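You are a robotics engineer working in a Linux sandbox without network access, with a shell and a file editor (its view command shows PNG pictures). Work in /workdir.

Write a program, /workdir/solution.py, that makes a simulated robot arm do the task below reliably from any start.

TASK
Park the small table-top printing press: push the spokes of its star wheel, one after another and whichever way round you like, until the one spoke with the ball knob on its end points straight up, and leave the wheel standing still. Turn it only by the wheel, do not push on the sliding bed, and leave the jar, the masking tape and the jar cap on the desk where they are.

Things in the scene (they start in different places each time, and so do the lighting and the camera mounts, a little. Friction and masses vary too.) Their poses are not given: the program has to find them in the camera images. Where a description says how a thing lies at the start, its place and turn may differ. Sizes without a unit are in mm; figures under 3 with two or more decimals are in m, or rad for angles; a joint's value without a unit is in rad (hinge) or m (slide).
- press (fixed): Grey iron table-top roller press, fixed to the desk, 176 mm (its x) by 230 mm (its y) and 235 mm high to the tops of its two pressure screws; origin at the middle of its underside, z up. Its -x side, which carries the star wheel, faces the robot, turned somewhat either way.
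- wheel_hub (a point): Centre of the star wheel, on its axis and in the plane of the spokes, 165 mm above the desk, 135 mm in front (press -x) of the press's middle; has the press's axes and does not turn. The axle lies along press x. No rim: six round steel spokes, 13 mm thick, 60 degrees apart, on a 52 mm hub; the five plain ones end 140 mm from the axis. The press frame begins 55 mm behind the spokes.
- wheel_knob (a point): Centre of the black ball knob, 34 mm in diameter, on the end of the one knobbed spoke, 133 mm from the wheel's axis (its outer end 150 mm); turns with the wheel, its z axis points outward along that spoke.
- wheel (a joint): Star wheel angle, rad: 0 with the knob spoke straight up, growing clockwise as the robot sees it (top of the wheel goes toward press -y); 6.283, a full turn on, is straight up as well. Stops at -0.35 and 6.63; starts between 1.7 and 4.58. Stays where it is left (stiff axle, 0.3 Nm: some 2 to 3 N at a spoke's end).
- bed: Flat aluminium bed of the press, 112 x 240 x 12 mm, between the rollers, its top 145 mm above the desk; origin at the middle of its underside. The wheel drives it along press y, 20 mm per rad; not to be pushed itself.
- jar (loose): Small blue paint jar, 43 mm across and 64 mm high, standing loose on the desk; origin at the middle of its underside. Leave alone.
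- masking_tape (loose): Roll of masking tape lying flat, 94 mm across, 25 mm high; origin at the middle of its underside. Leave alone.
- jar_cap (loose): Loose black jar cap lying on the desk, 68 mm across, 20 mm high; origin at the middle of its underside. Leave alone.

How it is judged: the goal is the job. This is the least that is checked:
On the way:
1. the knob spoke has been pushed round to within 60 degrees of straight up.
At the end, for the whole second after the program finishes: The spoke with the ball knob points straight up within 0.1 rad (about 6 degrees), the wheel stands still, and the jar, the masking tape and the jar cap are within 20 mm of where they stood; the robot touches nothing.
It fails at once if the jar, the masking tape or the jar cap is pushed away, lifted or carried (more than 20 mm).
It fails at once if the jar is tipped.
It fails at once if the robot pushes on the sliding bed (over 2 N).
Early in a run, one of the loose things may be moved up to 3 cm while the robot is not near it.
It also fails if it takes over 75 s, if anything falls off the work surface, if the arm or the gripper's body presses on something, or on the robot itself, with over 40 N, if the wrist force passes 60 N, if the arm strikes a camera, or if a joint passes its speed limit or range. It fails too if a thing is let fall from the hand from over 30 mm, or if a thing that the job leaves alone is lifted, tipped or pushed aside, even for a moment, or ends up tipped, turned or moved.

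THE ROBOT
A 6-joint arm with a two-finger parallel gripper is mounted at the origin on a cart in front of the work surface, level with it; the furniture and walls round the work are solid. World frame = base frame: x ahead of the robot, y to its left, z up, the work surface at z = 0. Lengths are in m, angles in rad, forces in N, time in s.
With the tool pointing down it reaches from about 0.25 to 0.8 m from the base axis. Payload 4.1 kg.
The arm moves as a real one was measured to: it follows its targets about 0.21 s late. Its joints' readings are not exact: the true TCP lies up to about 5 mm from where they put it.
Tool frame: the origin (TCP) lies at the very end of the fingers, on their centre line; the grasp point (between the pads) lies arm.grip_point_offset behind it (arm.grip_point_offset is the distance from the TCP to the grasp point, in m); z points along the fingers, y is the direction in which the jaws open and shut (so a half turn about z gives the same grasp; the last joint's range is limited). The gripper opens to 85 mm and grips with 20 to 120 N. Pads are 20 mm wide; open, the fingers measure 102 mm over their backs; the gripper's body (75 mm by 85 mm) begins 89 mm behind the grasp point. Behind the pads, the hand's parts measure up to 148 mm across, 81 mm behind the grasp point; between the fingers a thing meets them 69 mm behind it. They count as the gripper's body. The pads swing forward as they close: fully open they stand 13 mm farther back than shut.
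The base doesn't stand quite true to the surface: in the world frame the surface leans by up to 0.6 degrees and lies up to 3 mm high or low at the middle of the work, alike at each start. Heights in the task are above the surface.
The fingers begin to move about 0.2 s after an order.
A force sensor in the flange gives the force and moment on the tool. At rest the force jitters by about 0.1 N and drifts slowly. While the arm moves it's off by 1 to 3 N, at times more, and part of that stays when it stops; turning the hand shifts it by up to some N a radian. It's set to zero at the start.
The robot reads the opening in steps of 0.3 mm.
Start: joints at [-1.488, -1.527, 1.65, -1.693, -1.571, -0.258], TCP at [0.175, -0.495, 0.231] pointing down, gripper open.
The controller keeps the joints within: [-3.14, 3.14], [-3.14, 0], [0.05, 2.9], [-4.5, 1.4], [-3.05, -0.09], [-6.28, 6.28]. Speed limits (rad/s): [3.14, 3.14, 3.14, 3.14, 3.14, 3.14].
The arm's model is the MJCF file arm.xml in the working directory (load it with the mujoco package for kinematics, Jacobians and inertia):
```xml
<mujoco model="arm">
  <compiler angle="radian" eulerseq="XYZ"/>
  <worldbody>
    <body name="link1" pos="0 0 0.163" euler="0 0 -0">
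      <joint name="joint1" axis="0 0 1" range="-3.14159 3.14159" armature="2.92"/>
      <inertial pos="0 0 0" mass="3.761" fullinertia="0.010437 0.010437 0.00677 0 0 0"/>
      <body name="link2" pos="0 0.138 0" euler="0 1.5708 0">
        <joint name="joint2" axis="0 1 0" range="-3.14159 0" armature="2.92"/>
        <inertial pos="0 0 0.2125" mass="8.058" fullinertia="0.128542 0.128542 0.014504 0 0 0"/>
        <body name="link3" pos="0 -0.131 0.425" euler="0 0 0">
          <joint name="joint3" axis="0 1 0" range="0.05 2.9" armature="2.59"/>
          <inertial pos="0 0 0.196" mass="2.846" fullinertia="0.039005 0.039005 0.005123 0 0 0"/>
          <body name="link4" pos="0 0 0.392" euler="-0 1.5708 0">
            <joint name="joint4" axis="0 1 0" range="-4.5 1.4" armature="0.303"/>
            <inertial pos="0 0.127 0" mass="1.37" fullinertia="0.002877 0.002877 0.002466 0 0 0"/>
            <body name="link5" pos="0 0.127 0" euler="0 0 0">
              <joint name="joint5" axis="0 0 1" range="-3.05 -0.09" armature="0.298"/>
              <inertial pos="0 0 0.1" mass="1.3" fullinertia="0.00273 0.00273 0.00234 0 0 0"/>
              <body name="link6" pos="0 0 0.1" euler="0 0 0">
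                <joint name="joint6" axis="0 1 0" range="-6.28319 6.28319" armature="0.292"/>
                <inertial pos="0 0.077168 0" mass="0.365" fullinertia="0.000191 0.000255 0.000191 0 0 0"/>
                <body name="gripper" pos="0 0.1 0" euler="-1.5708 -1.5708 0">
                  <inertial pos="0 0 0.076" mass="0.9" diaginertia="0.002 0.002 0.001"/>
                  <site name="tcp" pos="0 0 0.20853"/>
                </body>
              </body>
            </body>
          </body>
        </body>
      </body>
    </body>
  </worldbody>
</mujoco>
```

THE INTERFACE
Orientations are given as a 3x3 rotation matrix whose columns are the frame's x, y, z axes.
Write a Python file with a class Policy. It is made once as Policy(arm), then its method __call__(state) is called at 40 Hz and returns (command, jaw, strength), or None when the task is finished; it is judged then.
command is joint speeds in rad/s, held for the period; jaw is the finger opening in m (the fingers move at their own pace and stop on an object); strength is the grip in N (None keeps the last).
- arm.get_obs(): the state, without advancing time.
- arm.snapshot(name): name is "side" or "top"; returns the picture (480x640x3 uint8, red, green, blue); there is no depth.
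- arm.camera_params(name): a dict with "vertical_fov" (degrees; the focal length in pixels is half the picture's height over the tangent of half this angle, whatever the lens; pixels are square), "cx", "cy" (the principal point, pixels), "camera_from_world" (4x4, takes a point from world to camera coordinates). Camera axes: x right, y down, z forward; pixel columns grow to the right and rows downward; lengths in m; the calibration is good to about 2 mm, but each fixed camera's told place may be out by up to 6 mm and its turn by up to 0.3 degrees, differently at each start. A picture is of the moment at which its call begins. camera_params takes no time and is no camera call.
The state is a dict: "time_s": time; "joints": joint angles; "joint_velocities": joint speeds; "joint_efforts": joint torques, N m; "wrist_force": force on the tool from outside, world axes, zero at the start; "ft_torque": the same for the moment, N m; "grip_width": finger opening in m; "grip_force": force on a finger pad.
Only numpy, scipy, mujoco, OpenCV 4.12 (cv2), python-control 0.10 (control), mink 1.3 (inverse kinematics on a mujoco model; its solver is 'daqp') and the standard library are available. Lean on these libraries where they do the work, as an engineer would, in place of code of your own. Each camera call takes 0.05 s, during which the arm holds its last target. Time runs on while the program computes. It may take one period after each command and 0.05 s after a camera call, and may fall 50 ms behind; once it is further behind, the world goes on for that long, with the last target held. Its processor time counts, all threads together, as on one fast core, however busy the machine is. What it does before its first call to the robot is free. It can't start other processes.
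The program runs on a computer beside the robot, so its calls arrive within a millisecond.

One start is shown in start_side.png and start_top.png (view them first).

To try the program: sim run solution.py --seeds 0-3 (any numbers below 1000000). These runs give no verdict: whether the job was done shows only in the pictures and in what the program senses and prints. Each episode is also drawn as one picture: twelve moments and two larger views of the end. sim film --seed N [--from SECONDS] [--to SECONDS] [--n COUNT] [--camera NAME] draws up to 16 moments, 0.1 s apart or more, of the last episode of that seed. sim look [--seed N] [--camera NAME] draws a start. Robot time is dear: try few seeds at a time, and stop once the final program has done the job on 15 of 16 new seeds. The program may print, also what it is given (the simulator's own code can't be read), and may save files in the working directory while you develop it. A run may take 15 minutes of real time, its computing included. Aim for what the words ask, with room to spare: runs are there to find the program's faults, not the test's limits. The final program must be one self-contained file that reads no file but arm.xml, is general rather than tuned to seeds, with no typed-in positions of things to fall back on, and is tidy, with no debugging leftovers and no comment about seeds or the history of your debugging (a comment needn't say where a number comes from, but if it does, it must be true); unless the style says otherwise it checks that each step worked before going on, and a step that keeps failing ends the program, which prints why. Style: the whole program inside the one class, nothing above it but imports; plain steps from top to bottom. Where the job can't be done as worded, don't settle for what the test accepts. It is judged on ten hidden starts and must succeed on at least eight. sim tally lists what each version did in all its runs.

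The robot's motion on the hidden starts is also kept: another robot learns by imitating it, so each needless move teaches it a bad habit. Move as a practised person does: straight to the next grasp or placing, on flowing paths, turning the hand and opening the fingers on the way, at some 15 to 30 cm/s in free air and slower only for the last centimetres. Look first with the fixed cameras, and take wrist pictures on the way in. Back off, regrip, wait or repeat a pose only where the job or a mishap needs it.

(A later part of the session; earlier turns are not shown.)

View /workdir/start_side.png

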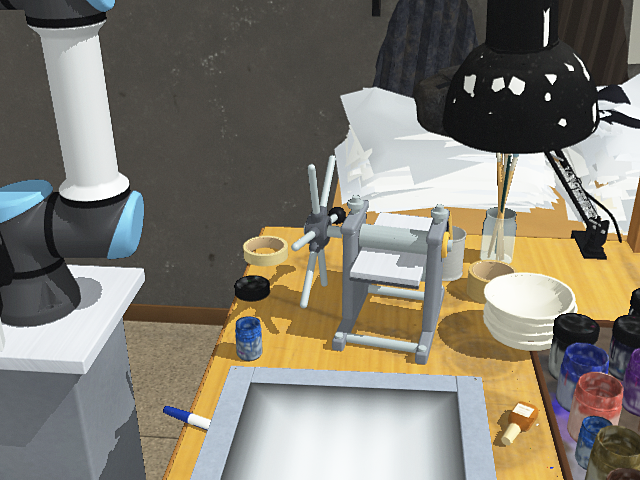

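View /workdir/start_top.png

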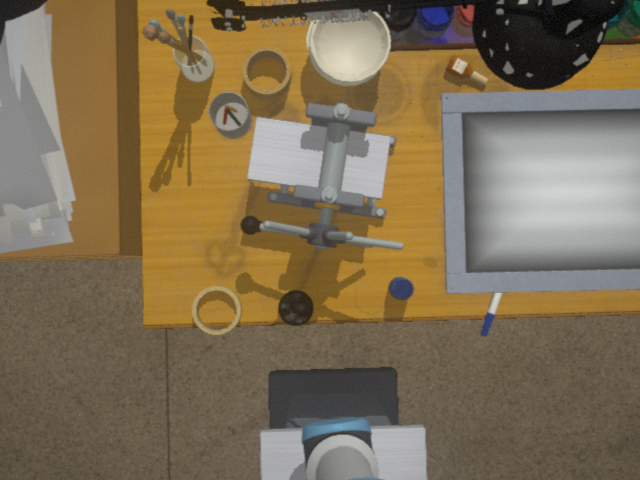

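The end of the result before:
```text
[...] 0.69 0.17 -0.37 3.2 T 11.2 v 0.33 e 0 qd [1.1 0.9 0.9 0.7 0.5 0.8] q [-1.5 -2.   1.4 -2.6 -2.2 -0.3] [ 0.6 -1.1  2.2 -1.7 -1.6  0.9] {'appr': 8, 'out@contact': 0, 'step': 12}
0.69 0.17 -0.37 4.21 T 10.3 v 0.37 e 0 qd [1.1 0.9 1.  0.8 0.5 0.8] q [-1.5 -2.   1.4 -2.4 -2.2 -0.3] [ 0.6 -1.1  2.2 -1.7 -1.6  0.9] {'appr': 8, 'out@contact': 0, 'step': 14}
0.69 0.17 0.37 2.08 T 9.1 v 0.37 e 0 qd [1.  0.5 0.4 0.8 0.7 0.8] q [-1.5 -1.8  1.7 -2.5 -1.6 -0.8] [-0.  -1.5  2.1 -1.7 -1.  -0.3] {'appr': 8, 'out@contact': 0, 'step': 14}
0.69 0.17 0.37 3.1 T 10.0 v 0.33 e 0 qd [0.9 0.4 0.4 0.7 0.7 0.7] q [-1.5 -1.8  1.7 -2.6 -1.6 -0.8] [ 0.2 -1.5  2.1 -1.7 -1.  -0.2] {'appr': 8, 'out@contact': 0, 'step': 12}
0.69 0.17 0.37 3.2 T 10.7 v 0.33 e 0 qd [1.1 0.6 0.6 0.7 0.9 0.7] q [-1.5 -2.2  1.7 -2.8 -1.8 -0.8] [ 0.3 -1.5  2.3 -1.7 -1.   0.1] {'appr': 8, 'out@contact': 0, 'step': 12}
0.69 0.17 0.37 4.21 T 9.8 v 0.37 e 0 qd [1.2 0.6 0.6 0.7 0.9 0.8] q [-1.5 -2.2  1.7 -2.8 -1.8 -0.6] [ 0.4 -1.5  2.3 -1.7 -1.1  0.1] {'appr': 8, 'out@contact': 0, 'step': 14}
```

```bash
cd /workdir; cat > wrap.txt <<'E'

import pickle as _p, time as _t
_P=Policy
class Policy(_P):
    def __init__(s,arm):
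        super().__init__(arm); s.L=[]; s.pics=[]
        class W:
            def __getattr__(w,n): return getattr(arm,n)
            def snapshot(w,n):
                t=arm.get_obs()['time_s'];im=arm.snapshot(n); s.pics.append((n,t,im)); return im
        s.arm=W()
    def measure_wheel(s,*a):
        r=super().measure_wheel(*a); print('t %.2f'%s.state['time_s'],a,'seen %.3f'%r); return r
    def __call__(s,st):
        r=super().__call__(st)
        if r is not None: s.L.append(np.r_[st['time_s'],st['joints'],s.target.q,st['wrist_force'],s.place_at(s.clock)['angle'],s.place_at(s.clock)['out'],r[0]])
        if len(s.L)==1 and r is not None: print('hub',s.hub.round(3),{k:v.round(3) for k,v in s.poses.items()})
        if r is None: _p.dump(dict(L=np.array(s.L),pics=s.pics,cams=s.cameras,poses=s.poses,hub=s.hub),open('/workdir/data/r_%d.pkl'%round(s.poses['top'][4]*1000),'wb'))
        return r
E
cat solution.py wrap.txt > dev.py; sim run dev.py --seeds 0-1; ls pics data
```

```text
seed 0: ran (11.17 s)
  peaks (forces smoothed over 0.04 s; joint_speed as a share of its limit): {'wrist_N': 4.48, 'joint_speed': 0.45}
  printed:
    hub [0.431 0.063 0.165] {'top': array([ 0.433,  0.063,  0.165, -0.233,  4.047]), 'side': array([ 0.429,  0.063,  0.163, -0.233,  4.047])}
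    t 4.50 (np.float64(4.672556489683465), 'top') seen 4.597
    t 7.92 (np.float64(5.981879212360278), 'top') seen 5.893
    t 9.78 (6.283185307179586, 'top', 'side') seen 6.259
    Parked in 2 pushes, -0.024 rad from straight up.
seed 1: ran (10.92 s)
  peaks (forces smoothed over 0.04 s; joint_speed as a share of its limit): {'wrist_N': 4.46, 'joint_speed': 0.41}
  printed:
    hub [0.471 0.135 0.165] {'top': array([0.468, 0.135, 0.165, 0.146, 2.611]), 'side': array([0.474, 0.135, 0.157, 0.146, 2.596])}
    t 4.45 (np.float64(1.6080328927451089), 'top') seen 1.564
    t 7.67 (np.float64(0.3156355193880146), 'top') seen 0.316
    t 9.53 (0.0, 'top', 'side') seen 0.040
    Parked in 2 pushes, +0.040 rad from straight up.
seed 0 drawn, picture: /workdir/pics/film_16_0.png
seed 1 drawn, picture: /workdir/pics/film_16_1.png
2 run
data:
c0_615503.pkl
c10_685063.pkl
c11_686051.pkl
c12_687668.pkl
c13_687770.pkl
c1_615693.pkl
c2_673567.pkl
c3_674420.pkl
c4_674802.pkl
c5_675477.pkl
c6_679160.pkl
c7_681276.pkl
c8_682309.pkl
c9_682890.pkl
r_2611.pkl
r_4047.pkl

pics:
film_16_0.png
film_16_1.png
look_1.png
```

View /workdir/pics/film_16_0.png

```bash
cd /workdir; cat > ana.py <<'E'
import pickle,sys,numpy as np,cv2
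np.set_printoptions(precision=3,suppress=True,linewidth=200)
rows=[]
for f in sys.argv[1:]:
    d=pickle.load(open(f,'rb'));L=d['L']
    print(f,'gaps',[(round(L[i,0],2),round(g,3)) for i,g in enumerate(np.diff(L[:,0])) if g>.03],L[0,0])
    for l in L[80::6]: print('%.2f'%l[0],'F',l[13:16].round(1),'a %.3f out %.3f'%tuple(l[16:18]),'dq',l[7:13]-l[1:7])
    ims=[cv2.resize(im[90:350,190:450,::-1],None,fx=1.9,fy=1.9,interpolation=cv2.INTER_CUBIC) for n,t,im in d['pics'][2:6]]
    rows.append(np.hstack(ims))
cv2.imwrite('z.png',np.vstack(rows))
E
python3 ana.py data/r_4047.pkl data/r_2611.pkl
```

View /workdir/z.png

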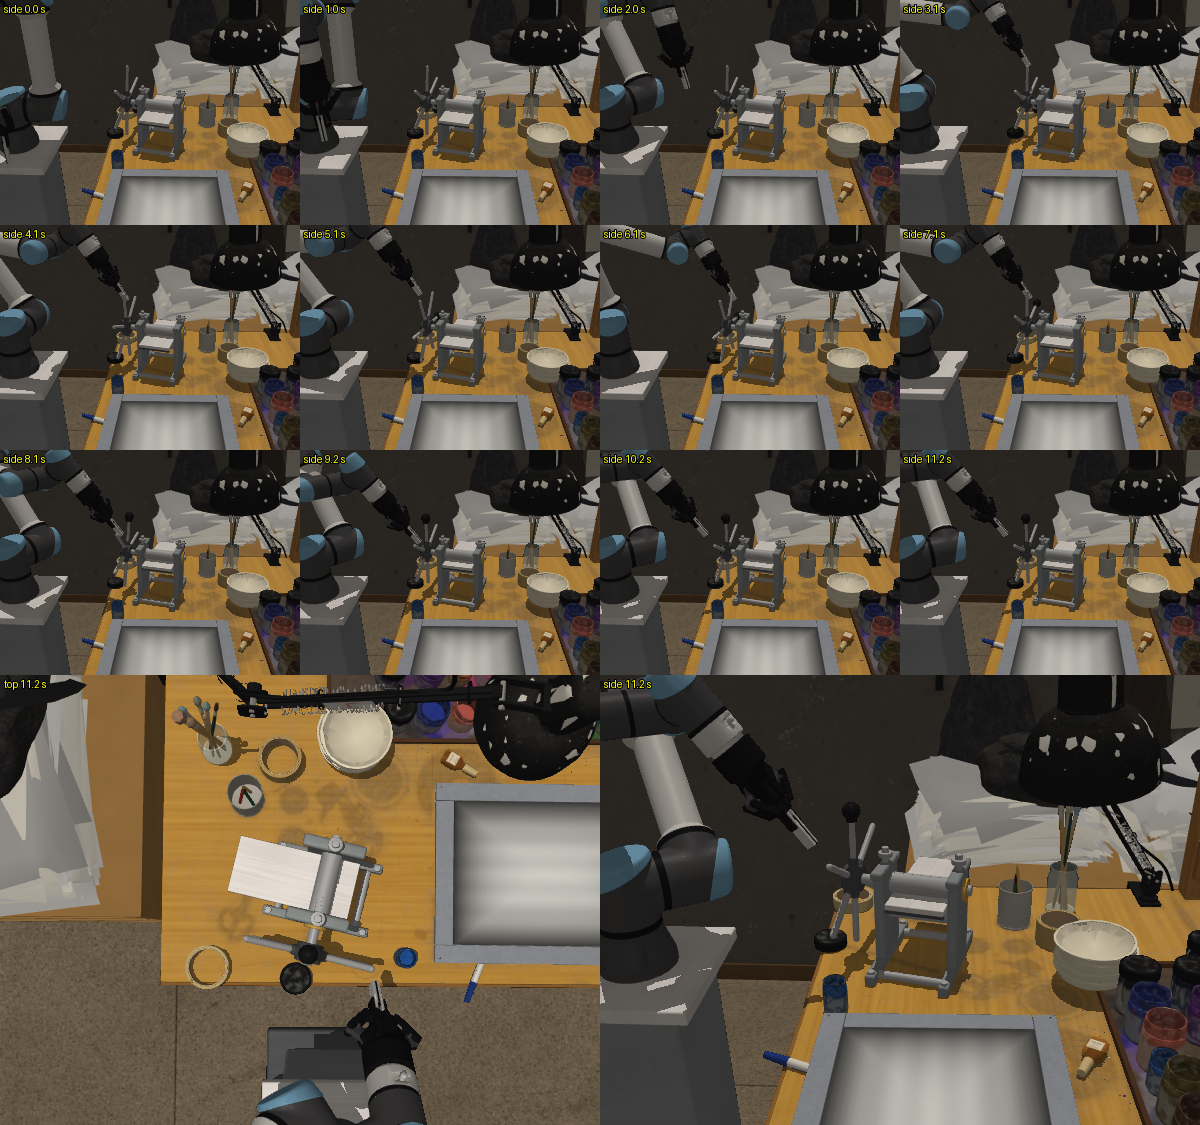

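```text
data/r_4047.pkl gaps [(np.float64(0.0), np.float64(0.125)), (np.float64(4.5), np.float64(0.075)), (np.float64(7.92), np.float64(0.075))] 0.0
2.10 F [-2.9 -0.6 -0.9] a -0.362 out 0.070 dq [ 0.279  0.02   0.01  -0.097 -0.077  0.146]
2.25 F [-2.7 -0.8 -1. ] a -0.362 out 0.070 dq [ 0.282  0.053 -0.001 -0.11  -0.094  0.134]
2.40 F [-3.2 -1.  -2.6] a -0.362 out 0.070 dq [ 0.267  0.078 -0.012 -0.116 -0.103  0.107]
2.55 F [-3.6 -1.3 -2.3] a -0.362 out 0.069 dq [ 0.23   0.092 -0.019 -0.116 -0.098  0.066]
2.70 F [-3.9 -0.4 -3. ] a -0.362 out 0.059 dq [ 0.148  0.085 -0.003 -0.118 -0.067  0.014]
2.85 F [-4.  -1.7 -1.8] a -0.362 out 0.039 dq [ 0.049  0.063  0.03  -0.122 -0.022 -0.027]
3.00 F [-4.5 -2.2 -2.2] a -0.362 out 0.017 dq [-0.018  0.043  0.049 -0.111  0.01  -0.043]
3.15 F [-3.8 -1.7 -3.2] a -0.361 out 0.003 dq [-0.03   0.027  0.04  -0.079  0.016 -0.034]
3.30 F [-3.9 -2.  -3.4] a -0.335 out 0.000 dq [-0.028  0.003  0.02  -0.033  0.019 -0.024]
3.45 F [-4.2 -1.5 -2.8] a -0.253 out 0.000 dq [-0.052 -0.03   0.013  0.001  0.042 -0.037]
3.60 F [-4.2 -1.3 -3.7] a -0.113 out 0.000 dq [-0.098 -0.061  0.019  0.019  0.08  -0.067]
3.75 F [-3.9 -1.2 -3.2] a 0.051 out 0.000 dq [-0.135 -0.076  0.027  0.027  0.111 -0.09 ]
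3.90 F [-2.3 -0.3 -4.9] a 0.216 out 0.000 dq [-0.145 -0.072  0.029  0.03   0.12  -0.094]
4.05 F [-2.1  1.9 -5.6] a 0.369 out 0.000 dq [-0.146 -0.063  0.03   0.033  0.12  -0.094]
4.20 F [-2.7  1.9 -4.2] a 0.474 out 0.000 dq [-0.118 -0.046  0.025  0.028  0.096 -0.078]
4.35 F [-3.5  1.8 -4.7] a 0.518 out 0.000 dq [-0.069 -0.025  0.014  0.017  0.055 -0.046]
4.50 F [-3.1  2.2 -3.7] a 0.524 out 0.000 dq [-0.026 -0.009  0.005  0.006  0.02  -0.017]
4.70 F [-2.9  2.4 -3.5] a 0.501 out 0.007 dq [-0.005 -0.014 -0.01   0.024 -0.001 -0.006]
4.85 F [-3.4 -2.2 -3.4] a 0.391 out 0.029 dq [ 0.034 -0.031 -0.048  0.072 -0.038  0.016]
5.00 F [-3.6 -2.9 -2.9] a 0.174 out 0.047 dq [ 0.171  0.021 -0.077  0.044 -0.138  0.113]
5.15 F [-5.9 -3.2 -2.7] a -0.110 out 0.050 dq [ 0.3    0.118 -0.074 -0.026 -0.227  0.208]
5.30 F [-3.6 -2.8 -2.2] a -0.400 out 0.050 dq [ 0.307  0.176 -0.058 -0.053 -0.231  0.222]
5.45 F [-4.4 -1.8 -1.6] a -0.641 out 0.050 dq [ 0.223  0.171 -0.031 -0.058 -0.171  0.167]
5.60 F [-4.1 -1.2 -2.3] a -0.778 out 0.050 dq [ 0.124  0.119 -0.01  -0.047 -0.099  0.096]
5.75 F [-3.8 -1.7 -2.9] a -0.818 out 0.043 dq [ 0.037  0.056  0.01  -0.044 -0.037  0.026]
5.90 F [-4.4 -2.1 -2.2] a -0.819 out 0.021 dq [-0.038  0.02   0.043 -0.077  0.009 -0.041]
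6.05 F [-4.3 -1.8 -2.7] a -0.814 out 0.003 dq [-0.058  0.009  0.046 -0.079  0.024 -0.057]
6.20 F [-3.8 -2.5 -3.2] a -0.772 out 0.000 dq [-0.039 -0.011  0.02  -0.028  0.023 -0.035]
6.35 F [-3.9 -1.9 -3. ] a -0.669 out 0.000 dq [-0.044 -0.041  0.006  0.01   0.038 -0.033]
6.50 F [-4.6 -1.8 -3.6] a -0.517 out 0.000 dq [-0.072 -0.071  0.006  0.029  0.064 -0.05 ]
6.65 F [-1.  -1.2 -5.8] a -0.352 out 0.000 dq [-0.1   -0.086  0.012  0.034  0.086 -0.068]
6.80 F [-5.  -0.4 -6.7] a -0.187 out 0.000 dq [-0.123 -0.09   0.019  0.033  0.103 -0.083]
6.95 F [-4.8  0.3 -5.6] a -0.022 out 0.000 dq [-0.144 -0.089  0.026  0.032  0.117 -0.097]
7.10 F [-3.7  1.  -4.9] a 0.143 out 0.000 dq [-0.147 -0.078  0.029  0.03   0.121 -0.096]
7.25 F [-3.8  1.3 -4.8] a 0.308 out 0.000 dq [-0.151 -0.07   0.03   0.033  0.125 -0.098]
7.40 F [-2.9  2.4 -4.2] a 0.473 out 0.000 dq [-0.158 -0.063  0.033  0.037  0.128 -0.103]
7.55 F [-2.7  3.1 -4.2] a 0.635 out 0.000 dq [-0.16  -0.055  0.035  0.042  0.127 -0.108]
7.70 F [-3.4  3.1 -3.8] a 0.763 out 0.000 dq [-0.138 -0.041  0.032  0.039  0.108 -0.097]
7.85 F [-2.9  2.6 -2.4] a 0.831 out 0.000 dq [-0.09  -0.024  0.022  0.027  0.069 -0.065]
8.05 F [-3.2  2.9 -2.5] a 0.851 out 0.000 dq [-0.03  -0.007  0.007  0.009  0.022 -0.022]
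8.20 F [-3.4  2.7 -1.8] a 0.895 out 0.000 dq [-0.036 -0.008  0.009  0.011  0.026 -0.027]
8.35 F [-3.6  2.5 -1. ] a 0.992 out 0.000 dq [-0.069 -0.013  0.02   0.022  0.051 -0.054]
8.50 F [-3.   3.2 -1.3] a 1.088 out 0.000 dq [-0.079 -0.012  0.025  0.024  0.058 -0.063]
8.65 F [-3.7  0.6 -0. ] a 1.132 out 0.000 dq [-0.051 -0.006  0.017  0.016  0.037 -0.042]
8.80 F [-3.2  2.1 -0.9] a 1.136 out 0.000 dq [-0.019 -0.002  0.006  0.005  0.013 -0.015]
8.95 F [-3.9  2.4 -0.9] a 1.129 out 0.000 dq [-0.001 -0.     0.     0.     0.    -0.001]
9.10 F [-3.7  1.4 -1.4] a 1.061 out 0.004 dq [ 0.018 -0.007 -0.015  0.01  -0.019  0.012]
9.25 F [-3.4 -1.  -2.3] a 0.993 out 0.023 dq [-0.042 -0.05  -0.036  0.098  0.004 -0.049]
9.40 F [-3.9 -0.8 -1.8] a 0.986 out 0.050 dq [-0.143 -0.082 -0.047  0.192  0.052 -0.149]
9.55 F [-3.8 -1.1 -2.2] a 0.986 out 0.064 dq [-0.129 -0.058 -0.038  0.16   0.047 -0.136]
9.70 F [-3.9 -1.5 -2. ] a 0.986 out 0.065 dq [-0.051 -0.021 -0.015  0.063  0.018 -0.055]
data/r_2611.pkl gaps [(np.float64(0.0), np.float64(0.125)), (np.float64(4.45), np.float64(0.075)), (np.float64(7.68), np.float64(0.075))] 0.0
2.10 F [-0.1  2.9  1.3] a 0.729 out 0.070 dq [ 0.13  -0.003  0.039 -0.099  0.069 -0.06 ]
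2.25 F [0.9 3.7 1. ] a 0.729 out 0.064 dq [ 0.128  0.023  0.037 -0.123  0.054 -0.042]
2.40 F [-0.4  2.8  2.7] a 0.729 out 0.046 dq [ 0.126  0.047  0.041 -0.151  0.02   0.014]
2.55 F [-0.7  3.9  1.4] a 0.729 out 0.024 dq [ 0.112  0.06   0.041 -0.156 -0.014  0.065]
2.70 F [-0.8  3.4  2.2] a 0.729 out 0.006 dq [ 0.083  0.054  0.031 -0.124 -0.024  0.07 ]
2.85 F [-0.4  3.7  1.6] a 0.716 out 0.000 dq [ 0.048  0.029  0.014 -0.066 -0.019  0.044]
3.00 F [-1.2  3.4  1.2] a 0.654 out 0.000 dq [ 0.038  0.002 -0.005 -0.018 -0.025  0.032]
3.15 F [-0.5  3.5  1.3] a 0.532 out 0.000 dq [ 0.061 -0.013 -0.021 -0.002 -0.049  0.047]
3.30 F [-1.1  3.2  1. ] a 0.371 out 0.000 dq [ 0.095 -0.014 -0.028 -0.004 -0.077  0.071]
3.45 F [-1.6  1.6 -0.7] a 0.206 out 0.000 dq [ 0.119 -0.005 -0.028 -0.014 -0.096  0.086]
3.60 F [-1.   1.4 -2.6] a 0.041 out 0.000 dq [ 0.134  0.008 -0.024 -0.025 -0.108  0.093]
3.75 F [ 0.4  1.7 -1.4] a -0.124 out 0.000 dq [ 0.131  0.019 -0.019 -0.03  -0.11   0.085]
3.90 F [-0.8  0.6 -1.4] a -0.287 out 0.000 dq [ 0.124  0.027 -0.014 -0.032 -0.108  0.077]
4.05 F [-0.3  1.  -0.5] a -0.423 out 0.000 dq [ 0.108  0.031 -0.01  -0.03  -0.095  0.065]
4.20 F [-0.5  0.3 -0. ] a -0.501 out 0.000 dq [ 0.073  0.024 -0.006 -0.021 -0.065  0.043]
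4.35 F [-0.9  1.3  0.8] a -0.523 out 0.000 dq [ 0.035  0.012 -0.002 -0.01  -0.031  0.02 ]
4.55 F [-0.2  1.   0.7] a -0.522 out 0.001 dq [ 0.007  0.001 -0.001 -0.    -0.005  0.004]
4.70 F [0.3 1.1 0.5] a -0.476 out 0.013 dq [-0.004 -0.026 -0.013  0.039  0.01   0.001]
4.85 F [-0.1  5.1  0.7] a -0.329 out 0.037 dq [-0.058 -0.073 -0.03   0.103  0.059 -0.03 ]
5.00 F [-1.8  5.4  1.7] a -0.080 out 0.049 dq [-0.178 -0.089 -0.017  0.12   0.149 -0.114]
5.15 F [-1.4  5.4  2.7] a 0.212 out 0.050 dq [-0.282 -0.062  0.017  0.101  0.216 -0.199]
5.30 F [-1.4  4.1  2.7] a 0.472 out 0.050 dq [-0.273 -0.014  0.041  0.068  0.197 -0.209]
5.45 F [-0.4  3.5  1.4] a 0.637 out 0.050 dq [-0.18   0.016  0.043  0.027  0.127 -0.147]
5.60 F [-1.1  3.8  0.9] a 0.695 out 0.045 dq [-0.073  0.023  0.032 -0.013  0.055 -0.06 ]
5.75 F [-0.9  3.6  1.6] a 0.700 out 0.025 dq [ 0.031  0.043  0.035 -0.088 -0.003  0.035]
5.90 F [-1.5  3.6  1.8] a 0.697 out 0.005 dq [ 0.068  0.055  0.032 -0.116 -0.026  0.069]
6.05 F [-0.3  3.4  1.7] a 0.664 out 0.000 dq [ 0.049  0.025  0.01  -0.059 -0.025  0.046]
6.20 F [-1.2  4.   1.3] a 0.571 out 0.000 dq [ 0.051 -0.003 -0.011 -0.015 -0.038  0.042]
6.35 F [-1.1  3.   0.7] a 0.424 out 0.000 dq [ 0.082 -0.013 -0.025 -0.005 -0.066  0.062]
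6.50 F [-1.5  1.2 -2.8] a 0.260 out 0.000 dq [ 0.112 -0.008 -0.028 -0.012 -0.089  0.081]
6.65 F [-1.4  1.3 -1.8] a 0.095 out 0.000 dq [ 0.13   0.003 -0.026 -0.022 -0.104  0.091]
6.80 F [-0.9  2.2 -2.1] a -0.070 out 0.000 dq [ 0.133  0.016 -0.02  -0.029 -0.11   0.089]
6.95 F [-1.   1.1 -1.1] a -0.235 out 0.000 dq [ 0.126  0.025 -0.016 -0.031 -0.109  0.079]
7.10 F [-0.7  0.6 -0.5] a -0.400 out 0.000 dq [ 0.123  0.033 -0.012 -0.033 -0.108  0.074]
7.25 F [-0.7  0.2 -0.3] a -0.565 out 0.000 dq [ 0.119  0.041 -0.009 -0.035 -0.107  0.07 ]
7.40 F [-0.5  0.4  0.7] a -0.713 out 0.000 dq [ 0.106  0.044 -0.005 -0.034 -0.097  0.062]
7.55 F [-0.7  0.6  1.1] a -0.809 out 0.000 dq [ 0.076  0.037 -0.002 -0.027 -0.071  0.044]
7.75 F [-0.5  1.   2.1] a -0.845 out 0.000 dq [ 0.028  0.015 -0.    -0.011 -0.026  0.016]
7.90 F [-0.6  1.4  1.7] a -0.865 out 0.000 dq [ 0.017  0.009  0.    -0.007 -0.015  0.01 ]
8.05 F [-0.8  1.6  1.8] a -0.923 out 0.000 dq [ 0.027  0.017  0.001 -0.012 -0.026  0.016]
8.20 F [-0.5  1.8  1.8] a -0.995 out 0.000 dq [ 0.037  0.024  0.001 -0.017 -0.035  0.021]
8.35 F [-0.9  1.5  2. ] a -1.039 out 0.000 dq [ 0.029  0.02   0.002 -0.015 -0.028  0.016]
8.50 F [-0.3  2.   2.2] a -1.048 out 0.000 dq [ 0.013  0.009  0.001 -0.007 -0.012  0.007]
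8.65 F [-0.8  2.1  2.1] a -1.047 out 0.000 dq [ 0.004  0.002  0.    -0.002 -0.003  0.002]
8.80 F [-0.8  2.2  1.9] a -1.002 out 0.001 dq [-0.012 -0.012 -0.002  0.01   0.014 -0.006]
8.95 F [-1.   5.2  0.4] a -0.920 out 0.015 dq [-0.005 -0.036 -0.015  0.049  0.018  0.007]
9.10 F [-0.7  4.   0.6] a -0.898 out 0.042 dq [ 0.048 -0.038 -0.035  0.083 -0.016  0.049]
9.25 F [-0.4  5.   1.4] a -0.898 out 0.061 dq [ 0.064 -0.022 -0.037  0.075 -0.031  0.059]
9.40 F [-1.5  5.5  0.9] a -0.898 out 0.065 dq [ 0.032 -0.009 -0.018  0.035 -0.016  0.029]
```

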